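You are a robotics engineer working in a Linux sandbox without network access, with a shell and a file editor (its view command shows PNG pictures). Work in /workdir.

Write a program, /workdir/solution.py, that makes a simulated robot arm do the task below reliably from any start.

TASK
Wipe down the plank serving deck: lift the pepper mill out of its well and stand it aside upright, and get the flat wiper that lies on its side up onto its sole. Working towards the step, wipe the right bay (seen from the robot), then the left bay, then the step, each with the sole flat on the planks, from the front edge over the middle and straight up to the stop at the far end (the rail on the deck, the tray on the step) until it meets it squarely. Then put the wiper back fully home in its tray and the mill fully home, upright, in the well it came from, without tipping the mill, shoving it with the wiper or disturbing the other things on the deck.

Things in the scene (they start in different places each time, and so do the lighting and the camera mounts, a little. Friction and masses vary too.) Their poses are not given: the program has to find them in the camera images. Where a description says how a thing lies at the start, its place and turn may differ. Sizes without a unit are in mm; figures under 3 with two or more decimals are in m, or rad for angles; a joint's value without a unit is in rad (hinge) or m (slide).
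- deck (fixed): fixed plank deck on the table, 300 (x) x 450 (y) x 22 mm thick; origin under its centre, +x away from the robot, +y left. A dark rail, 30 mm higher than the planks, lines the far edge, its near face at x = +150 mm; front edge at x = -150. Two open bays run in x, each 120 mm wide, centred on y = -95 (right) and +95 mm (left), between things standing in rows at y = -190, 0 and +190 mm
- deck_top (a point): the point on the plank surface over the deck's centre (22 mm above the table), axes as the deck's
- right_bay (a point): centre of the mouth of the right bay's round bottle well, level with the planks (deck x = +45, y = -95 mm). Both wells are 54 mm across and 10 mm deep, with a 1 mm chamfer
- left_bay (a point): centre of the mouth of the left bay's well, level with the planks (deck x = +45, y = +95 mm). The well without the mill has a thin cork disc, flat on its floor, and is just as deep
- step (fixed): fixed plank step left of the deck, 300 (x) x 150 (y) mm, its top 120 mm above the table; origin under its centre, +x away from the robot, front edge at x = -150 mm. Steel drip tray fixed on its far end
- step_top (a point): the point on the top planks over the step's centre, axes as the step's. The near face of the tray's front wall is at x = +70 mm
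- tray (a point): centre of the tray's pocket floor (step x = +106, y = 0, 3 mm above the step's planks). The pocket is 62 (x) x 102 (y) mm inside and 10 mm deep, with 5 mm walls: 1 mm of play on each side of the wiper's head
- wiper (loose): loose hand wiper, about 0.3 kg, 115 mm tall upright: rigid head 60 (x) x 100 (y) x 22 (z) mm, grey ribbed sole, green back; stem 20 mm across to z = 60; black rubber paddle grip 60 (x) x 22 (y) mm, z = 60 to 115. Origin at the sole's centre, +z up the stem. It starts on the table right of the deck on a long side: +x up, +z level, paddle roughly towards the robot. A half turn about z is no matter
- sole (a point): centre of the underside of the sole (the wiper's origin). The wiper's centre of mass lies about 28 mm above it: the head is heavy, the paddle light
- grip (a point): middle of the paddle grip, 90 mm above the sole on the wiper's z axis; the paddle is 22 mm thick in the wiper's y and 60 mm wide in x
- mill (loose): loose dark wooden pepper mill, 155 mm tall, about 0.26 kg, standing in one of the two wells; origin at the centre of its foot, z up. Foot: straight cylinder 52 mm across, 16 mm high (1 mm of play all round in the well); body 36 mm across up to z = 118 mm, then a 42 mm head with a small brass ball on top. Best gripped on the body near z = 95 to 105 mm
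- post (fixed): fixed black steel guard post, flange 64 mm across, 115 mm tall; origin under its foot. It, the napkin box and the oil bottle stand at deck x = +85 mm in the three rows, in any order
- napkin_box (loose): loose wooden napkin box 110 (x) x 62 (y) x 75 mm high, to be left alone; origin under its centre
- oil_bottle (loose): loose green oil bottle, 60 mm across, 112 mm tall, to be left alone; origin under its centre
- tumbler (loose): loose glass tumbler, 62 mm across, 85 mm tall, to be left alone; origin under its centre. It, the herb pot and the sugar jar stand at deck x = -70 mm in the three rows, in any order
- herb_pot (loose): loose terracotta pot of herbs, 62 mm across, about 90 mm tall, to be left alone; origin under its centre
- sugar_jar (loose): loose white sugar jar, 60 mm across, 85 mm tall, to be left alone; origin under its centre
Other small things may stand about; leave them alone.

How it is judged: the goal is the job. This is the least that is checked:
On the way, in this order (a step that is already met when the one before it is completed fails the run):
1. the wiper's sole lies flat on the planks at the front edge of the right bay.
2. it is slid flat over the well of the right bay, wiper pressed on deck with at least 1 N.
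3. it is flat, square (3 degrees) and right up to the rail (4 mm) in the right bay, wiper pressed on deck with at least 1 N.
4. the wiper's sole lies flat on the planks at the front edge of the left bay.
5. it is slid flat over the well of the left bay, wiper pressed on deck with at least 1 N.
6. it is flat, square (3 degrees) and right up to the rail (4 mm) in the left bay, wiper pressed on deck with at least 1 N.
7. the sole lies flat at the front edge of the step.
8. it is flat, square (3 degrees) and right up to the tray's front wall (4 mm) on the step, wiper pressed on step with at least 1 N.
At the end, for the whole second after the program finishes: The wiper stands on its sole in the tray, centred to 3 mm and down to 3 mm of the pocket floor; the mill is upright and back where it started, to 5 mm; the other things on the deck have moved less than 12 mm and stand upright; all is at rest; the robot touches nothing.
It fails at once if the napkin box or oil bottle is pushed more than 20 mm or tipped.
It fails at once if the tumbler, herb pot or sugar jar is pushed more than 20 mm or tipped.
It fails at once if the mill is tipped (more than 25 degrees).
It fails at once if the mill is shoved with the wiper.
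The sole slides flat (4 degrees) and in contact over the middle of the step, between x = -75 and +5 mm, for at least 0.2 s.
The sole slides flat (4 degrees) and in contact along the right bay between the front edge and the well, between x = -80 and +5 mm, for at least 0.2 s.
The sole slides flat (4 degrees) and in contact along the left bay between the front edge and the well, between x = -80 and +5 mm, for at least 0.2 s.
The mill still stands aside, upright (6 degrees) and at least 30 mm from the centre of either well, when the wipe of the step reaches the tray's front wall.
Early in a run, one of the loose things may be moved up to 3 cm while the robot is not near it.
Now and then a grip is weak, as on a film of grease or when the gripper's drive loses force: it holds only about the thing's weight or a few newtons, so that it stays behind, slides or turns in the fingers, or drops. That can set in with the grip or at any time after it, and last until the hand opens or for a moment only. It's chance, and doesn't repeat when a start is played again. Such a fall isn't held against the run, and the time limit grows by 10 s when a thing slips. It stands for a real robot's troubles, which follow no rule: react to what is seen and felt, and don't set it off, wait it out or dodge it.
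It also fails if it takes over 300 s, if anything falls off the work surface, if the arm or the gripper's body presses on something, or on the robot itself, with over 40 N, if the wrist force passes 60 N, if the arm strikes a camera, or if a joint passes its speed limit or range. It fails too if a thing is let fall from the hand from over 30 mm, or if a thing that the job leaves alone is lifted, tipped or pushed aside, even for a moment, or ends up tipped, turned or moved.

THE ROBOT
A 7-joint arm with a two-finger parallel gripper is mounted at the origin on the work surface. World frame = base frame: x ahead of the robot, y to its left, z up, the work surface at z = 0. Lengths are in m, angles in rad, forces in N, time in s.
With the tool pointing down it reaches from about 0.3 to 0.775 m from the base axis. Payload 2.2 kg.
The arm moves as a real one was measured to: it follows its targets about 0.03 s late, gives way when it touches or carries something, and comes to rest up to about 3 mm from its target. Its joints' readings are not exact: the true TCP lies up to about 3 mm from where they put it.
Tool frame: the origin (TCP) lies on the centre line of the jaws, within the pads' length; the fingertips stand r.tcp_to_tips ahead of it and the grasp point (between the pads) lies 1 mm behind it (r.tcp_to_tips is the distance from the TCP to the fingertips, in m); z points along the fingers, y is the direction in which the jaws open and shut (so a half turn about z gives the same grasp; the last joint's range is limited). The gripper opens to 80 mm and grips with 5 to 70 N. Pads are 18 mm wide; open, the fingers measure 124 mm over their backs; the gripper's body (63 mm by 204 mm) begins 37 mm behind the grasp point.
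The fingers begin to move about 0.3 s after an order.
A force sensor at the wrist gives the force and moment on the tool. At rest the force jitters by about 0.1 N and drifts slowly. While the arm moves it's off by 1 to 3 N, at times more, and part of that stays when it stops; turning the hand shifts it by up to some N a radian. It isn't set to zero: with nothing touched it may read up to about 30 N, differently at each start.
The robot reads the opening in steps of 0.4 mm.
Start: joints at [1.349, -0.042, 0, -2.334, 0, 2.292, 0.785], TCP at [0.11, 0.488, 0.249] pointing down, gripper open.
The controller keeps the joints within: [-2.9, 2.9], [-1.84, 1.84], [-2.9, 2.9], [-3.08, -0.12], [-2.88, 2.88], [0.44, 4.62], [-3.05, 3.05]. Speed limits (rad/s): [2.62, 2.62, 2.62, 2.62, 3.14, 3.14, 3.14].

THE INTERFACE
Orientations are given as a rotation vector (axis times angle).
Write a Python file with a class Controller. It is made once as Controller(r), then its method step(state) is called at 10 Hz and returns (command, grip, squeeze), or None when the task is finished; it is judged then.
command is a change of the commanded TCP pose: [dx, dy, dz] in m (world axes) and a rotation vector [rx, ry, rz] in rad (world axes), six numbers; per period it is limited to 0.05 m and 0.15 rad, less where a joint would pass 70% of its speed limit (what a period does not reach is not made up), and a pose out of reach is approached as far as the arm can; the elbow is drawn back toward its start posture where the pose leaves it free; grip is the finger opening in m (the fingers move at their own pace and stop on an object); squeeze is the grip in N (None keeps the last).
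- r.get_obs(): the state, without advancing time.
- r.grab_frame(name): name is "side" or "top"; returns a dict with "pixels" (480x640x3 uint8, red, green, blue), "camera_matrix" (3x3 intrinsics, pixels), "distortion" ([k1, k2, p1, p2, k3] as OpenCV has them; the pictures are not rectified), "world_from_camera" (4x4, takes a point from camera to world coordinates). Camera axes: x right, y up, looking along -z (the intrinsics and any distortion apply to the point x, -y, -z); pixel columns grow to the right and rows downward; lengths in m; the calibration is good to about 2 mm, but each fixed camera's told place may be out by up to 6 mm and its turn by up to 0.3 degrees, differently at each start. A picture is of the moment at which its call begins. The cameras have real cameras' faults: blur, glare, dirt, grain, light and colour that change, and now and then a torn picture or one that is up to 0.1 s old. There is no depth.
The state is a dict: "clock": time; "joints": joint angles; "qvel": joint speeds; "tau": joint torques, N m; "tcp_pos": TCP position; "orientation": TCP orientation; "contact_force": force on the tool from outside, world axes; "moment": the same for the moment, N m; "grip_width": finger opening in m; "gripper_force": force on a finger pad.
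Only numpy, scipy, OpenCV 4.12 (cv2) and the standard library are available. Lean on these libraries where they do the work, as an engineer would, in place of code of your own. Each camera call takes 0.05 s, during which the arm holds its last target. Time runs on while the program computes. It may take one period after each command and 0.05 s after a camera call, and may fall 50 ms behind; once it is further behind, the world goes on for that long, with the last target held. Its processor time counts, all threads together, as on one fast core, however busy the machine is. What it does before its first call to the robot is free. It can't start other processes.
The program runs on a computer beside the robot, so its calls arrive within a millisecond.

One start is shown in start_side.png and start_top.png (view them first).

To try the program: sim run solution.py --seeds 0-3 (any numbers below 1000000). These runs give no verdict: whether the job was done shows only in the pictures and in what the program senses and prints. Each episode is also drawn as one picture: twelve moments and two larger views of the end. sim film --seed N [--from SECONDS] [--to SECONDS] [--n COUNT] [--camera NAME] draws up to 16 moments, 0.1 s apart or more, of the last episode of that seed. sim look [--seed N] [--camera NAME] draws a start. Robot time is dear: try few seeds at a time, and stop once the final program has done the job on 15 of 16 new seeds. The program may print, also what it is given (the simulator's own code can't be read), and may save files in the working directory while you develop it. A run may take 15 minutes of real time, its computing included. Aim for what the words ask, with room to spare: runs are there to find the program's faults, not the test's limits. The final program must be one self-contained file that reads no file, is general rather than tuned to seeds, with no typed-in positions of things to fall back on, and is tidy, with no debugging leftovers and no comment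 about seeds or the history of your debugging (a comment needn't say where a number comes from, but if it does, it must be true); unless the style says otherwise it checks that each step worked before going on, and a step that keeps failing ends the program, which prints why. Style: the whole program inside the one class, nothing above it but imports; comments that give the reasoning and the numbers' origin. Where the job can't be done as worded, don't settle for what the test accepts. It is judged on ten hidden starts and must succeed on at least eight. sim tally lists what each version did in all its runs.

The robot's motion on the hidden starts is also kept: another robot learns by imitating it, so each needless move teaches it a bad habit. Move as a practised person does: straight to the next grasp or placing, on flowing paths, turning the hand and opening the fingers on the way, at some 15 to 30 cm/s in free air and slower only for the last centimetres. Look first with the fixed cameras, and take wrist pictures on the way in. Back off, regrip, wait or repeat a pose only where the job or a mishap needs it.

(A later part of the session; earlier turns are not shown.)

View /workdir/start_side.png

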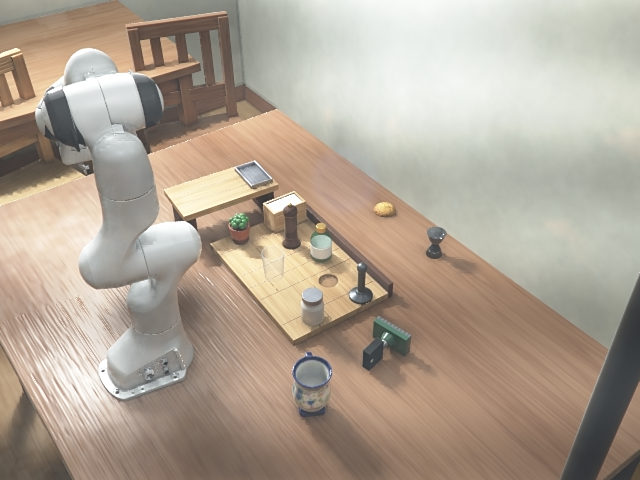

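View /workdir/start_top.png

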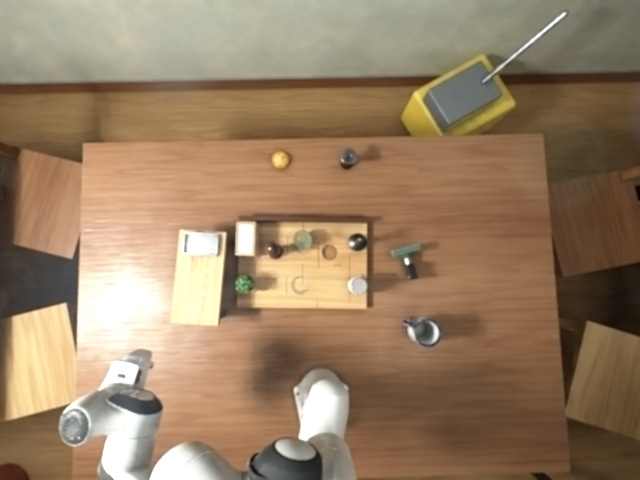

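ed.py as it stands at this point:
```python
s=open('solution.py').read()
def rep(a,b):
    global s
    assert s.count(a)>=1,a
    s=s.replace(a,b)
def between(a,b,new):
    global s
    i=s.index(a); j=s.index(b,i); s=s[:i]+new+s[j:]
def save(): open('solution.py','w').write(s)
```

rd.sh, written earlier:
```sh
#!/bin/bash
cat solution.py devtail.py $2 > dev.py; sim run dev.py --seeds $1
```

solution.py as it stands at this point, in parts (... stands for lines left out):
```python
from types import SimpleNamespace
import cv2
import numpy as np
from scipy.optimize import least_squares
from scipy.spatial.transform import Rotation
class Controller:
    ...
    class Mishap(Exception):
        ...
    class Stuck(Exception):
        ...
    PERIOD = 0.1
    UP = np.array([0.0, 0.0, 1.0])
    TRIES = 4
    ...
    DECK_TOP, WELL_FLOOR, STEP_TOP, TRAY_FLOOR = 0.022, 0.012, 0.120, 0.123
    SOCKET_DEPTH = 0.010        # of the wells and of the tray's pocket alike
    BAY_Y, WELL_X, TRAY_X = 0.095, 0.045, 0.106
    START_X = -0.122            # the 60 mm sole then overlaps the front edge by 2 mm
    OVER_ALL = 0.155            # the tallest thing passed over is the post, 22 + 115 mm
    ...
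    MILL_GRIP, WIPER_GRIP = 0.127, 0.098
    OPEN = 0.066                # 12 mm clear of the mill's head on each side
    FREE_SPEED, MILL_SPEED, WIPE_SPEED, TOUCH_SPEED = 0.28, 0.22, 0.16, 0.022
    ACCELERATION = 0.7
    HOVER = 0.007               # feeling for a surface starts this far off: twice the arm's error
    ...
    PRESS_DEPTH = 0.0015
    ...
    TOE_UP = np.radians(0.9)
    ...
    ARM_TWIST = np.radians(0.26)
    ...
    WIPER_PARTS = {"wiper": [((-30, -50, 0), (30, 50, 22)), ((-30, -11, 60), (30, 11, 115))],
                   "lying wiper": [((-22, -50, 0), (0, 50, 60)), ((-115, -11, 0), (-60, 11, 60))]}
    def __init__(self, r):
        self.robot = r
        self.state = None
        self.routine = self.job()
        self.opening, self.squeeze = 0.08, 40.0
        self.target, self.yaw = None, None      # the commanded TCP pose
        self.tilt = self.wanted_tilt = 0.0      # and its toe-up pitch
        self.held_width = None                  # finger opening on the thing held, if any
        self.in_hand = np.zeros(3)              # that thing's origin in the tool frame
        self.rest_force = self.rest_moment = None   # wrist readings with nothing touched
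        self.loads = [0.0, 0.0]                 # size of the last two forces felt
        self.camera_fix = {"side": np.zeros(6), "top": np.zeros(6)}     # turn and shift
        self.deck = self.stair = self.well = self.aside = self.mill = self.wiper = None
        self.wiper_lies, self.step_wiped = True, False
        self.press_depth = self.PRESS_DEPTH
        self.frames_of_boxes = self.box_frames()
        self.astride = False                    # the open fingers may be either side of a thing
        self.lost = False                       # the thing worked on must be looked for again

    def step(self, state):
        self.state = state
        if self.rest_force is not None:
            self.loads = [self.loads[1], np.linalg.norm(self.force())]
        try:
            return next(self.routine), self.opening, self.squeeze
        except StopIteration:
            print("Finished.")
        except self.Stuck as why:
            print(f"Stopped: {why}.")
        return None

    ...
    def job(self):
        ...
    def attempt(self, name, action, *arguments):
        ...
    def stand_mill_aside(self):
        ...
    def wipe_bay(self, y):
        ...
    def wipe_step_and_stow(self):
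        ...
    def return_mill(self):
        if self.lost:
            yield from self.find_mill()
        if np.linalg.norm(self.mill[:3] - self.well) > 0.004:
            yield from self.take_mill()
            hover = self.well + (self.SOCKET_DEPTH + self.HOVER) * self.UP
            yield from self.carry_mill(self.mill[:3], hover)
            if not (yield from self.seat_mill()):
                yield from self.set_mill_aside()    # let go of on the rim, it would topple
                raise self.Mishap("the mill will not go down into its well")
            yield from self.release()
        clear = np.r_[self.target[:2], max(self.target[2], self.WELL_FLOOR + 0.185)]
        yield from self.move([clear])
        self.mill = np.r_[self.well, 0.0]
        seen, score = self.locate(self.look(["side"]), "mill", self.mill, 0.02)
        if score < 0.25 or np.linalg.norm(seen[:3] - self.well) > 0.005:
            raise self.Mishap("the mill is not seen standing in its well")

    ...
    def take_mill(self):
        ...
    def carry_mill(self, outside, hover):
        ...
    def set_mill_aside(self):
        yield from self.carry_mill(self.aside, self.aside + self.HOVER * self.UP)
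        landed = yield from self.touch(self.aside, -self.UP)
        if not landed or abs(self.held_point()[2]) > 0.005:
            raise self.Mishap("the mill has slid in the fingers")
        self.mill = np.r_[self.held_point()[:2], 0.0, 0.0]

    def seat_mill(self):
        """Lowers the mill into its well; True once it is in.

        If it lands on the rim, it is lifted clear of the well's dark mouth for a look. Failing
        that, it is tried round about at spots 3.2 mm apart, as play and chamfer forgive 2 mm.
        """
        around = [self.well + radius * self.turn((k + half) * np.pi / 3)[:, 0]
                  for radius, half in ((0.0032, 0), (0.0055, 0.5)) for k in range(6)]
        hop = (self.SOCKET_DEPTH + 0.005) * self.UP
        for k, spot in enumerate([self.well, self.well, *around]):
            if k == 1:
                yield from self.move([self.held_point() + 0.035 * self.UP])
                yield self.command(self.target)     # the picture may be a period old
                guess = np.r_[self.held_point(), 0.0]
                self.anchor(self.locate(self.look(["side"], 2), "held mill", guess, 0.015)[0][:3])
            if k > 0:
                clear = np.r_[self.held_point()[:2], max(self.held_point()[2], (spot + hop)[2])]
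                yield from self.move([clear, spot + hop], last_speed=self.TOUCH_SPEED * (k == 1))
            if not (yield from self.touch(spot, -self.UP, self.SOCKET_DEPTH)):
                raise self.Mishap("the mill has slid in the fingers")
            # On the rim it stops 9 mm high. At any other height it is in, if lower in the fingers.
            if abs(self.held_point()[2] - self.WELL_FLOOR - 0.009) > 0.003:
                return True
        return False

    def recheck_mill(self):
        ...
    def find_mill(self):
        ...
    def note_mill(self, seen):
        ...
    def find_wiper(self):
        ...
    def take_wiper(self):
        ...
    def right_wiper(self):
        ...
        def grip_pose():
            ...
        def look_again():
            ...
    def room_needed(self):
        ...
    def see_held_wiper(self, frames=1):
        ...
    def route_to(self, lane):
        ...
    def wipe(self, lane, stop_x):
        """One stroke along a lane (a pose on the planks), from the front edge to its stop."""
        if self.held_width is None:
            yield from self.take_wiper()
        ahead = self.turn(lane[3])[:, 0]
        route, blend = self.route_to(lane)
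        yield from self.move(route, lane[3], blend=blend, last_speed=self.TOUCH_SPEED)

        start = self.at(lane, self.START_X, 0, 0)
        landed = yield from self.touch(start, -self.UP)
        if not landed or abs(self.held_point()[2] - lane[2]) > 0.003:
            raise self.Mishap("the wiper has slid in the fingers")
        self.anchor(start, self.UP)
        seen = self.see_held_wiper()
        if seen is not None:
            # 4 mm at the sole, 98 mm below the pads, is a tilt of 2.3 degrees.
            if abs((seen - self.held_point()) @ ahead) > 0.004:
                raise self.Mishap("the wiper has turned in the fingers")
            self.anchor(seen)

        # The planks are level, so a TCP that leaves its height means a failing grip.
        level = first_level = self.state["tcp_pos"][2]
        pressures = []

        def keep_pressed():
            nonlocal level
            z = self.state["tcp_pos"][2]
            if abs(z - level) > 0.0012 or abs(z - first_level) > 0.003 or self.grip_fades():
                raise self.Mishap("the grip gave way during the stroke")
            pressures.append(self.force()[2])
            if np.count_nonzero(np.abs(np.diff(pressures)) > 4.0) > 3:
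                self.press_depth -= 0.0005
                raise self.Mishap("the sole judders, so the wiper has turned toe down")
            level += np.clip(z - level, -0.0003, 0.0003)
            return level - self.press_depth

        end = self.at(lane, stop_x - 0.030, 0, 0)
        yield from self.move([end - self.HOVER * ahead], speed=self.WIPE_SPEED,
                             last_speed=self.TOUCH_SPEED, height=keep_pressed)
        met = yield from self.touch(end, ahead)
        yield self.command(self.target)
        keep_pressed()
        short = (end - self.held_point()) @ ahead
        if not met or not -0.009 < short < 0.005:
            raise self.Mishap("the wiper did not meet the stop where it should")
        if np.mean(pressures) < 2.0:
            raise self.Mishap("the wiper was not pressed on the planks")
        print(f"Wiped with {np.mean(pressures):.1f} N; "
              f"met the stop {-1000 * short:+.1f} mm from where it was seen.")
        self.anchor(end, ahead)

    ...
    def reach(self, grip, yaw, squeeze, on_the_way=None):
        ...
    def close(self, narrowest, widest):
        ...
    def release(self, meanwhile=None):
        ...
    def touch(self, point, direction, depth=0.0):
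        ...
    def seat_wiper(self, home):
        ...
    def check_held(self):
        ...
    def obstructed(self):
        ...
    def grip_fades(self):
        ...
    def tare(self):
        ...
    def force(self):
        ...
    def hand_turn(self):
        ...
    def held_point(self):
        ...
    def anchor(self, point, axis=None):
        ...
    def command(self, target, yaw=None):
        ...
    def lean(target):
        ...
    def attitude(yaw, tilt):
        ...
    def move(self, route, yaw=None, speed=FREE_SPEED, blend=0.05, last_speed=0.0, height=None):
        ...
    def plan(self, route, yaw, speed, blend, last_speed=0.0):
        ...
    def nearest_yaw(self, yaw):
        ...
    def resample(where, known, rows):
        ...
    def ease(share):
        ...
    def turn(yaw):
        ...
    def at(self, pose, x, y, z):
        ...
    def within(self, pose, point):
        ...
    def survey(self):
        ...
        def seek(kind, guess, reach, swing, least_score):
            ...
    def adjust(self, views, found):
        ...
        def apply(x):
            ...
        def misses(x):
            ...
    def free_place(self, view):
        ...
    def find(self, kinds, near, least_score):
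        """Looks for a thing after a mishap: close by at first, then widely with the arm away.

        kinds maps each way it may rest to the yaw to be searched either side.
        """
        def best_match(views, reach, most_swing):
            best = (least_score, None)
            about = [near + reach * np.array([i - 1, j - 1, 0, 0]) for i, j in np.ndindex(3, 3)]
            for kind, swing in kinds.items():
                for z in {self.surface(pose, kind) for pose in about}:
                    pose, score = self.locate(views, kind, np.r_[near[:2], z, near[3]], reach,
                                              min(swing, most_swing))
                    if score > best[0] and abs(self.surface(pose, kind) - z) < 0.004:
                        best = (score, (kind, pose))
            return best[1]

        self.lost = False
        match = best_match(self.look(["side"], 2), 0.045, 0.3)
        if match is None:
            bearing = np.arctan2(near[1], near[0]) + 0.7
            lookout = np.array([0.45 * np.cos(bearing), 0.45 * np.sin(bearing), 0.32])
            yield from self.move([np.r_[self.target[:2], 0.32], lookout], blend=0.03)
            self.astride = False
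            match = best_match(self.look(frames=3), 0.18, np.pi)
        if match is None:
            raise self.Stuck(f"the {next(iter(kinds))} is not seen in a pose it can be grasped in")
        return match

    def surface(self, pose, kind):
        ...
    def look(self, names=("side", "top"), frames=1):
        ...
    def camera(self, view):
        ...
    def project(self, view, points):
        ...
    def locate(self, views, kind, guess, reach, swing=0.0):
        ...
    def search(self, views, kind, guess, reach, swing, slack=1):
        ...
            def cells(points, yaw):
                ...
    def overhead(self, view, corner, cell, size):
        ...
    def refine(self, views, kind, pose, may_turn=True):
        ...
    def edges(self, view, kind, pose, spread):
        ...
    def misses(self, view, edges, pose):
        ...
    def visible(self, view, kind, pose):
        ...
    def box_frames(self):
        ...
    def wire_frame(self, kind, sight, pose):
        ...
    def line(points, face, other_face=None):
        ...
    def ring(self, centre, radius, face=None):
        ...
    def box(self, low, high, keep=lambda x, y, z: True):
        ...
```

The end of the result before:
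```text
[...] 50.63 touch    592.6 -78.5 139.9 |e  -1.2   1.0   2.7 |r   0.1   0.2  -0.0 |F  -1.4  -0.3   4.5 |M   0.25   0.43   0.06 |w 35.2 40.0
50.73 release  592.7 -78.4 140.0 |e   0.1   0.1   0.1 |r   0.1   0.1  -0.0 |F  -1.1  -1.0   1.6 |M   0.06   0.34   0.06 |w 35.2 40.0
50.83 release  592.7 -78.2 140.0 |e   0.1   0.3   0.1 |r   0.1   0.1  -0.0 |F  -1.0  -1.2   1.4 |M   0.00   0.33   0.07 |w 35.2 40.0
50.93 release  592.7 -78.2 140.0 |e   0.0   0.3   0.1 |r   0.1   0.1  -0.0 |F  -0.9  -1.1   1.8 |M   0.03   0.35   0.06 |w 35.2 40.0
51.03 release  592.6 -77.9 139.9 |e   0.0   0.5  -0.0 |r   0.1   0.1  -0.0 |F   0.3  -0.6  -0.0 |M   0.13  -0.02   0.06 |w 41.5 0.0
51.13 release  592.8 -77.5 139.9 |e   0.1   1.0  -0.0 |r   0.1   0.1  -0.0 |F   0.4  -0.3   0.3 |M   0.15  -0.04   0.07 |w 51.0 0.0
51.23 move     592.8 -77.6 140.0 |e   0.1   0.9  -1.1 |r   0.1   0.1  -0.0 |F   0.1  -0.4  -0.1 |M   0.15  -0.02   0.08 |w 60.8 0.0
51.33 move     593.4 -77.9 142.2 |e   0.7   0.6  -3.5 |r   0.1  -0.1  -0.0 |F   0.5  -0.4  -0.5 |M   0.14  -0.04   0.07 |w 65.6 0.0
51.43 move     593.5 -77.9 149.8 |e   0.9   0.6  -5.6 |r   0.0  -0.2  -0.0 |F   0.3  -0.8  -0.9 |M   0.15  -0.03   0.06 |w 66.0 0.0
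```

```bash
cd /workdir && cat > seatstat.py <<'E'
import pickle,glob,numpy as np,sys
np.set_printoptions(precision=1,suppress=True,linewidth=200)
for fn in sorted(glob.glob('logs/*.pkl'))[-int(sys.argv[1]):]:
  log,fr,info=pickle.load(open(fn,'rb'))
  H=[i for i,l in enumerate(log) if .033<l['grip_width']<.038 and l['gripper_force']>35]
  if not H: continue
  runs=np.split(H,np.where(np.diff(H)>1)[0]+1)
  if len(runs)!=2: continue
  a,b=runs; P=np.array([l['tcp_pos'] for l in log])*1e3; F=np.array([l['contact_force'] for l in log])
  ta=[i for i in a if log[i]['tag']=='touch']; tb=[i for i in b if log[i]['tag']=='touch']
  e=ta[-1]
  rim=[i for i in tb if P[i,2]<P[a[0],2]+11.5][0]
  print(fn[12:17],'front' if P[e,0]<P[a[0],0] else 'back ','aside rel regrip',[(P[i]-P[b[0]])[:2] for i in (e-2,e-1,e)],'rim',(P[rim-1]-P[a[0]])[:2],(P[rim]-P[a[0]])[:2],'in',(P[tb[-3]]-P[a[0]])[:2],'F',(F[tb[-3]]-F[tb[0]])[:2],len(tb))
E
python3 seatstat.py 34; python3 - <<'E'
import pickle,cv2,numpy as np
log,fr,info=pickle.load(open('/workdir/logs/1799224197016576710.pkl','rb'))
f=[f for f in fr if 12.5<f[1]['clock']<13.5][0]
cv2.imwrite('/workdir/pics/o.png',cv2.resize(f[2]['side'][0]['pixels'][200:440,280:600,::-1],None,fx=3,fy=3))
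E
```

View /workdir/pics/o.png

```text
05499 back  aside rel regrip [array([-1.3,  0.4]), array([-1.1,  0.1]), array([-0.8, -0.3])] rim [-1.   0.5] [-0.9  0.2] in [0.4 0.6] F [-0.1  0.9] 14
05575 back  aside rel regrip [array([-1.4,  0.7]), array([-1.3,  0.3]), array([-0.8, -0.1])] rim [-1.4  0.7] [-1.   0.5] in [-0.1  0.4] F [-0.4 -0.3] 9
05888 back  aside rel regrip [array([-1.1,  0.5]), array([-1. ,  0.1]), array([-0.4, -0.1])] rim [-1.5  0.4] [-1.2  0.2] in [-0.3  0.2] F [-0.7  0. ] 9
05938 back  aside rel regrip [array([-1.3,  0.6]), array([-1.1,  0.2]), array([-0.8, -0.2])] rim [-1.4  0.4] [-1.2  0.3] in [-0.2  0.3] F [0.8 0.1] 9
08370 back  aside rel regrip [array([-1.1,  0.3]), array([-0.9, -0.1]), array([-0.7, -0.3])] rim [-1.1  0.1] [-1.   0.1] in [-0.3  0. ] F [0.2 0.2] 9
08539 back  aside rel regrip [array([-1.1,  0.5]), array([-0.9,  0.1]), array([-0.5, -0.1])] rim [-1.4  0.5] [-1.2  0.3] in [-0.1  0.3] F [-0.  -0.1] 9
21248 back  aside rel regrip [array([-0.9, -0.9]), array([-0.9, -1.1]), array([-0.5, -1.4])] rim [-1.1  0.2] [-0.4  0.1] in [-0.2  0.1] F [0.  0.9] 9
21934 back  aside rel regrip [array([6.3, 6.4]), array([6.4, 6.2]), array([6.6, 6. ])] rim [-0.8  1.2] [-0.2  1.3] in [-2.8  0.4] F [-0.2 -0.3] 20
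25057 back  aside rel regrip [array([-1.1,  0.9]), array([-1. ,  0.5]), array([-0.7,  0.2])] rim [-1.2  0.2] [-0.7  0.2] in [-0.3  0.2] F [ 0.5 -0.1] 9
25081 back  aside rel regrip [array([-1.3,  0.8]), array([-1.2,  0.5]), array([-0.5,  0.1])] rim [-1.3  0.5] [-1.   0.2] in [-0.1  0.2] F [-0.2 -0.5] 9
25137 back  aside rel regrip [array([-1. ,  0.9]), array([-0.9,  0.6]), array([-0.7,  0.2])] rim [-1.   0.2] [-0.7  0.2] in [-0.4  0.3] F [-0.2  0. ] 9
51617 back  aside rel regrip [array([0.8, 6.6]), array([0.9, 6.3]), array([1.1, 6.1])] rim [-0.9  1.2] [-0.4  1.1] in [-1.   1.2] F [-0.2 -0.2] 5
51730 back  aside rel regrip [array([-2.7, -5.7]), array([-2.7, -5.9]), array([-2.3, -6.2])] rim [-1.  -0.2] [-0.6 -0.4] in [2.2 4.7] F [ 0.3 -0.2] 12
52695 back  aside rel regrip [array([4.9, 3.8]), array([5. , 3.3]), array([5.3, 3.1])] rim [-1.   0.8] [-0.   0.9] in [-5.2 -1.7] F [0.1 0.3] 79
54575 back  aside rel regrip [array([ 4.6, -2.8]), array([ 4.7, -3.1]), array([ 4.9, -3.5])] rim [-0.8 -0. ] [-0.2 -0. ] in [-5.6  3.2] F [-0.  -0.3] 29
66315 back  aside rel regrip [array([4.9, 3.8]), array([5. , 3.3]), array([5.3, 3.1])] rim [-1.   0.8] [-0.   0.9] in [-4.4 -3.1] F [-0.7  0.3] 17
66375 back  aside rel regrip [array([-2.7, -5.7]), array([-2.7, -5.9]), array([-2.3, -6.2])] rim [-1.  -0.2] [-0.6 -0.4] in [0.4 4.8] F [0.4 0.2] 21
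66375 back  aside rel regrip [array([0.8, 6.5]), array([0.9, 6.3]), array([1.1, 6.1])] rim [-0.9  1.2] [-0.4  1.1] in [-2.4 -4.3] F [ 0.1 -0.3] 21
66460 back  aside rel regrip [array([ 4.6, -2.8]), array([ 4.7, -3.1]), array([ 4.9, -3.5])] rim [-0.8 -0. ] [-0.2 -0. ] in [-4.4  2.7] F [-0.1 -0.7] 22
74131 back  aside rel regrip [array([-0.8,  0.9]), array([-0.7,  0.3]), array([-0.4, -0.1])] rim [-1.3  0.5] [-0.7  0.3] in [-0.4  0.3] F [ 0.1 -0.3] 9
74924 back  aside rel regrip [array([-1. ,  0.8]), array([-0.9,  0.4]), array([-0.6,  0.1])] rim [-1.5  0.4] [-1.3  0.1] in [-0.5  0.2] F [ 0.1 -0.1] 9
75369 back  aside rel regrip [array([-1.1,  0.6]), array([-1.1,  0.7]), array([-0.8,  0.3])] rim [-0.9  0.4] [-0.7  0.5] in [-0.5  0.5] F [0.5 0. ] 9
89389 back  aside rel regrip [array([-1.2,  1.1]), array([-1.2,  0.6]), array([-0.9,  0.3])] rim [-0.9  0.7] [-0.4  0.6] in [0.  0.4] F [0.6 0.6] 9
03122 back  aside rel regrip [array([-1.1,  1.2]), array([-1.1,  0.8]), array([-0.8,  0.3])] rim [-1.1  0.7] [-1.   0.5] in [-0.2  0.4] F [0.3 0.4] 9
03130 back  aside rel regrip [array([-0.8,  0.4]), array([-0.7, -0. ]), array([-0.5, -0.3])] rim [-1.3  0.3] [-1.   0.2] in [-0.6  0.2] F [-0.4 -0.2] 9
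04257 back  aside rel regrip [array([-1.1,  1.1]), array([-1.1,  0.6]), array([-0.8,  0.3])] rim [-1.   0.7] [-0.5  0.6] in [-0.1  0.4] F [ 0.  -0.2] 9
17553 back  aside rel regrip [array([-1.1,  1.1]), array([-1.1,  0.6]), array([-0.8,  0.3])] rim [-1.   0.6] [-0.5  0.6] in [-0.1  0.4] F [-0.3 -0.1] 9
17691 back  aside rel regrip [array([-1.1,  1.2]), array([-1.1,  0.8]), array([-0.8,  0.3])] rim [-1.1  0.7] [-1.   0.5] in [-0.2  0.4] F [0.2 0.2] 9
18892 front aside rel regrip [array([-2.7,  1.2]), array([-2.1,  1. ]), array([-0.7,  0.5])] rim [-0.9  0.5] [0.3 0.1] in [ 2.5 -1.5] F [0.2 0.2] 17
19701 back  aside rel regrip [array([-1.2,  0.6]), array([-1.1,  0.7]), array([-0.8,  0.3])] rim [-0.9  0.4] [-0.7  0.5] in [-0.5  0.4] F [-0.   0.1] 9
```

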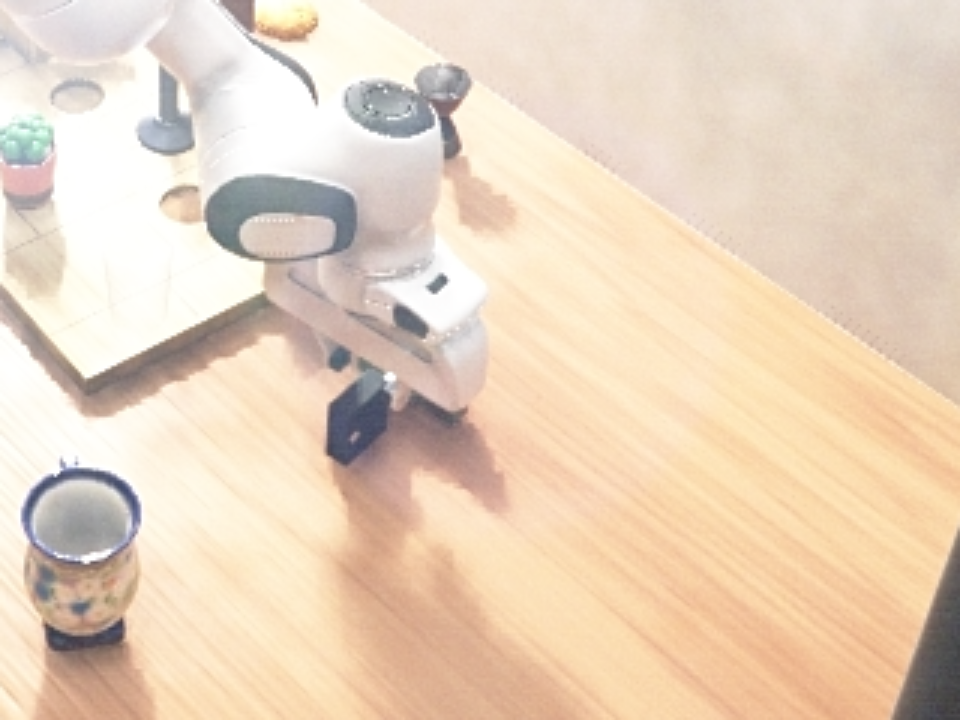

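```bash
cd /workdir && cat > e7.py <<'E'
from ed import *
rep('''            hover = self.well + (self.SOCKET_DEPTH + self.HOVER) * self.UP
            yield from self.carry_mill(self.mill[:3], hover)
''','')
rep('''        """Lowers the mill into its well; True once it is in.
''','''        """Brings the mill to its well and lowers it; True once it is in.
''')
rep('''        around = [self.well + radius * self.turn((k + half) * np.pi / 3)[:, 0]
''','''        # Sinking slowly, the arm was found to hang back about 1 mm towards its base.
        aim = self.well + 0.001 * np.r_[self.well[:2], 0.0] / np.linalg.norm(self.well[:2])
        yield from self.carry_mill(self.mill[:3], aim + (self.SOCKET_DEPTH + self.HOVER) * self.UP)
        around = [aim + radius * self.turn((k + half) * np.pi / 3)[:, 0]
''')
rep("enumerate([self.well, self.well, *around])","enumerate([aim, aim, *around])")
rep('''        self.mill = np.r_[self.held_point()[:2], 0.0, 0.0]
''','''        # The foot stays where it landed, though pressing down pushes the hand on by 1 mm or so.
        self.mill = np.r_[np.mean(self.trail[-3:-1], axis=0)[:2], 0.0, 0.0]
''')
rep('''        if self.rest_force is not None:
''','''        self.trail = [*self.trail[-2:], self.held_point()]
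        if self.rest_force is not None:
''')
rep('''        self.camera_fix = {"side": np.zeros(6)''','''        self.trail = []                         # the held thing's last three places
        self.camera_fix = {"side": np.zeros(6)''')
rep("not -0.009 < short < 0.005","not -0.0055 < short < 0.005")
rep('''        short = (end - self.held_point()) @ ahead
''','''        # Firmly held, it stops 1 to 2 mm past the mark; loosely held, it turns and the hand goes on.
        short = (end - self.held_point()) @ ahead
''')
rep('''        if match is None:
            bearing''','''        if match is None and self.target[2] < 0.24:
            yield from self.move([np.r_[self.target[:2], 0.27]])
            self.astride = False
            match = best_match(self.look(["side"], 2), 0.09, 0.3)
        if match is None:
            bearing''')
rep('''"""Looks for a thing after a mishap: close by at first, then widely with the arm away.''','''"""Looks for a thing after a mishap: close by, then with the hand raised, then widely.''')
save()
E
python3 e7.py; ./rd.sh 19-19 | grep -v "drawn\|done$\|lying";  ./rd.sh 2-3 | grep -v "drawn\|done$\|lying"; python3 seatstat.py 3; awk 'length>100{print FILENAME": "FNR": "length}' solution.py
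```

```text
seed 19: ran (43.16 s, 0.96 s of it while the program computed)
  peaks (forces smoothed over 0.04 s; joint_speed as a share of its limit): {'wrist_N': 9.15, 'joint_speed': 0.44}
  printed:
       . deck [ 0.553  0.021  0.    -0.08 ] step [ 0.514  0.35   0.    -0.079] wiper [ 0.067 -0.345  0.   ] 0.1 well [ 0.045 -0.095  0.012] aside [-0.24 -0.15  0.  ]
       . 14.0 wiper 1 score 0.67 d [6.7 4.  0.  0. ] hand [-4.1  1.  97.4]
       . 17.3 wiper 1 score 0.54 d [-1.4 -0.9  0.   0. ] hand [ 2.7 -2.9 97.1]
       . tilt 0.90 stroke Fz 5.2 sd 0.5 min 3.8 mu 0.23 cop -32
    Wiped with 5.5 N; met the stop +1.1 mm from where it was seen.
       . 22.8 wiper 1 score 0.48 d [ 0.8 -0.3  0.   0. ] hand [ 0.2 -1.8 97.1]
       . tilt 0.90 stroke Fz 5.1 sd 0.5 min 4.0 mu 0.22 cop -35
    Wiped with 5.5 N; met the stop +1.4 mm from where it was seen.
       . 28.5 wiper 1 score 0.49 d [ 0.7 -0.6  0.   0. ] hand [-0.4 -1.6 97.1]
       . tilt 0.90 stroke Fz 5.7 sd 0.5 min 4.8 mu 0.29 cop -19
    Wiped with 5.9 N; met the stop +1.7 mm from where it was seen.
       . 30.6 wiper 1 score 0.58 d [-1.2  0.2  0.   0. ] hand [ 0.7 -1.  97.1]
       . seat True 0.9 s [0.8 0.1 0.5] [-0.2 -1.3  6.3]
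       . 32.9 mill 2 score 0.64 d [ 1.7 -0.3  0.   0. ] hand [0. 0. 0.]
       . seat mill 3.3 s [ 1.4 -0.1  0. ] [-1.4  0.1  6.7]
       . 41.8 mill 1 score 0.49 d [-0.4 -1.9  0.   0. ] hand [0. 0. 0.]
    Finished.
    logs/1799224351220239141.pkl q4min -2.98 q4max -1.48
1 run
seed 2: ran (45.93 s, 1.07 s of it while the program computed)
  peaks (forces smoothed over 0.04 s; joint_speed as a share of its limit): {'wrist_N': 9.83, 'joint_speed': 0.44}
  printed:
       . deck [ 0.533  0.027  0.    -0.077] step [ 0.508  0.355  0.    -0.124] wiper [ 0.071 -0.356  0.   ] 0.1 well [ 0.045 -0.095  0.012] aside [ 0.21  -0.095  0.   ]
    12.2 s, right bay: the wiper jammed or slipped on its way up
       . 13.0 wiper 1 score 0.15 d [ 39.7  40.4   0.  -19.9] hand [0. 0. 0.]
       . 17.7 wiper 1 score 0.60 d [8.4 2.1 0.  0. ] hand [-4.4  1.2 97.6]
       . 21.0 wiper 1 score 0.50 d [-0.5  0.5  0.   0. ] hand [ 4.  -1.  97.2]
       . tilt 0.90 stroke Fz 6.8 sd 0.3 min 6.2 mu 0.24 cop -28
    Wiped with 7.2 N; met the stop +0.9 mm from where it was seen.
       . 26.6 wiper 1 score 0.41 d [0.9 0.  0.  0. ] hand [ 2.5 -1.4 97.2]
       . tilt 0.90 stroke Fz 6.0 sd 0.6 min 4.8 mu 0.29 cop -22
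    Wiped with 6.4 N; met the stop +1.0 mm from where it was seen.
       . 32.1 wiper 1 score 0.48 d [1.3 0.3 0.  0. ] hand [ 2.5 -1.5 97.3]
       . tilt 0.90 stroke Fz 6.8 sd 0.4 min 5.6 mu 0.34 cop -7
    Wiped with 6.6 N; met the stop +1.5 mm from where it was seen.
       . 34.3 wiper 1 score 0.60 d [-1.3 -0.3  0.   0. ] hand [ 4.3 -2.  97.3]
       . seat True 0.9 s [1.  0.1 0.4] [-0.1 -1.7  7.5]
       . 36.6 mill 2 score 0.35 d [-0.3 -1.3  0.   0. ] hand [0. 0. 0.]
       . seat mill 2.7 s [ 1.3 -0.  -0.3] [-1.8  0.3  6. ]
       . 44.6 mill 1 score 0.49 d [-0.4 -2.2  0.   0. ] hand [0. 0. 0.]
    Finished.
    logs/1799224395084343714.pkl q4min -2.80 q4max -1.34
seed 3: ran (41.41 s, 1.01 s of it while the program computed)
  peaks (forces smoothed over 0.04 s; joint_speed as a share of its limit): {'wrist_N': 9.31, 'joint_speed': 0.42}
  printed:
       . deck [ 0.499 -0.03   0.     0.022] step [ 0.417  0.289  0.    -0.015] wiper [ 0.058 -0.348  0.   ] 0.01 well [0.045 0.095 0.012] aside [0.21  0.095 0.   ]
       . 13.7 wiper 1 score 0.64 d [-0.5  1.6  0.   0. ] hand [-4.3  1.1 97.5]
       . 16.9 wiper 1 score 0.60 d [-0.7 -0.8  0.   0. ] hand [-4.7 -0.5 97. ]
       . tilt 0.90 stroke Fz 6.0 sd 0.3 min 5.3 mu 0.27 cop -33
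    Wiped with 6.4 N; met the stop +1.3 mm from where it was seen.
       . 22.5 wiper 1 score 0.56 d [1.  0.2 0.  0. ] hand [-6.7  0.3 96.9]
       . tilt 0.90 stroke Fz 6.6 sd 0.3 min 6.2 mu 0.23 cop -38
    Wiped with 7.2 N; met the stop +1.2 mm from where it was seen.
       . 28.1 wiper 1 score 0.57 d [ 0.8 -1.1  0.   0. ] hand [-6.8  0.1 96.7]
       . tilt 0.90 stroke Fz 7.1 sd 0.6 min 5.8 mu 0.31 cop -13
    Wiped with 7.3 N; met the stop +1.4 mm from where it was seen.
       . 30.3 wiper 1 score 0.66 d [-1.7 -0.6  0.   0. ] hand [-5.4  1.2 96.7]
       . seat True 0.9 s [ 1.1 -0.2  0.6] [-0.5 -1.3  7.4]
       . 32.6 mill 2 score 0.43 d [ 0.6 -0.9  0.   0. ] hand [0. 0. 0.]
       . seat mill 2.7 s [ 1.2  0.3 -0.1] [-1.5 -0.5  6.5]
       . 40.1 mill 1 score 0.48 d [-0.1 -2.3  0.   0. ] hand [0. 0. 0.]
    Finished.
    logs/1799224383228838478.pkl q4min -2.87 q4max -1.52
2 run
35122 front aside rel regrip [array([-0.9,  0.6]), array([-0.2,  0.5]), array([ 1.1, -0.1])] rim [0.1 0.4] [ 0.5 -0.1] in [ 0.8 -0.3] F [-0.2 -0. ] 9
38322 back  aside rel regrip [array([0.5, 0.5]), array([0.6, 0.2]), array([ 1.1, -0. ])] rim [-0.4  0.2] [0.  0.1] in [0.2 0.2] F [-0.8  0.1] 9
39508 back  aside rel regrip [array([0.3, 0.5]), array([0.4, 0.1]), array([ 1. , -0.3])] rim [-0.5  0.5] [-0.2  0.1] in [0.5 0.1] F [-0.9 -0. ] 9
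solution.py: 299: 105
solution.py: 421: 101
solution.py: 478: 101
solution.py: 835: 102
solution.py: 898: 101
solution.py: 953: 102
solution.py: 956: 101
solution.py: 1019: 102
```

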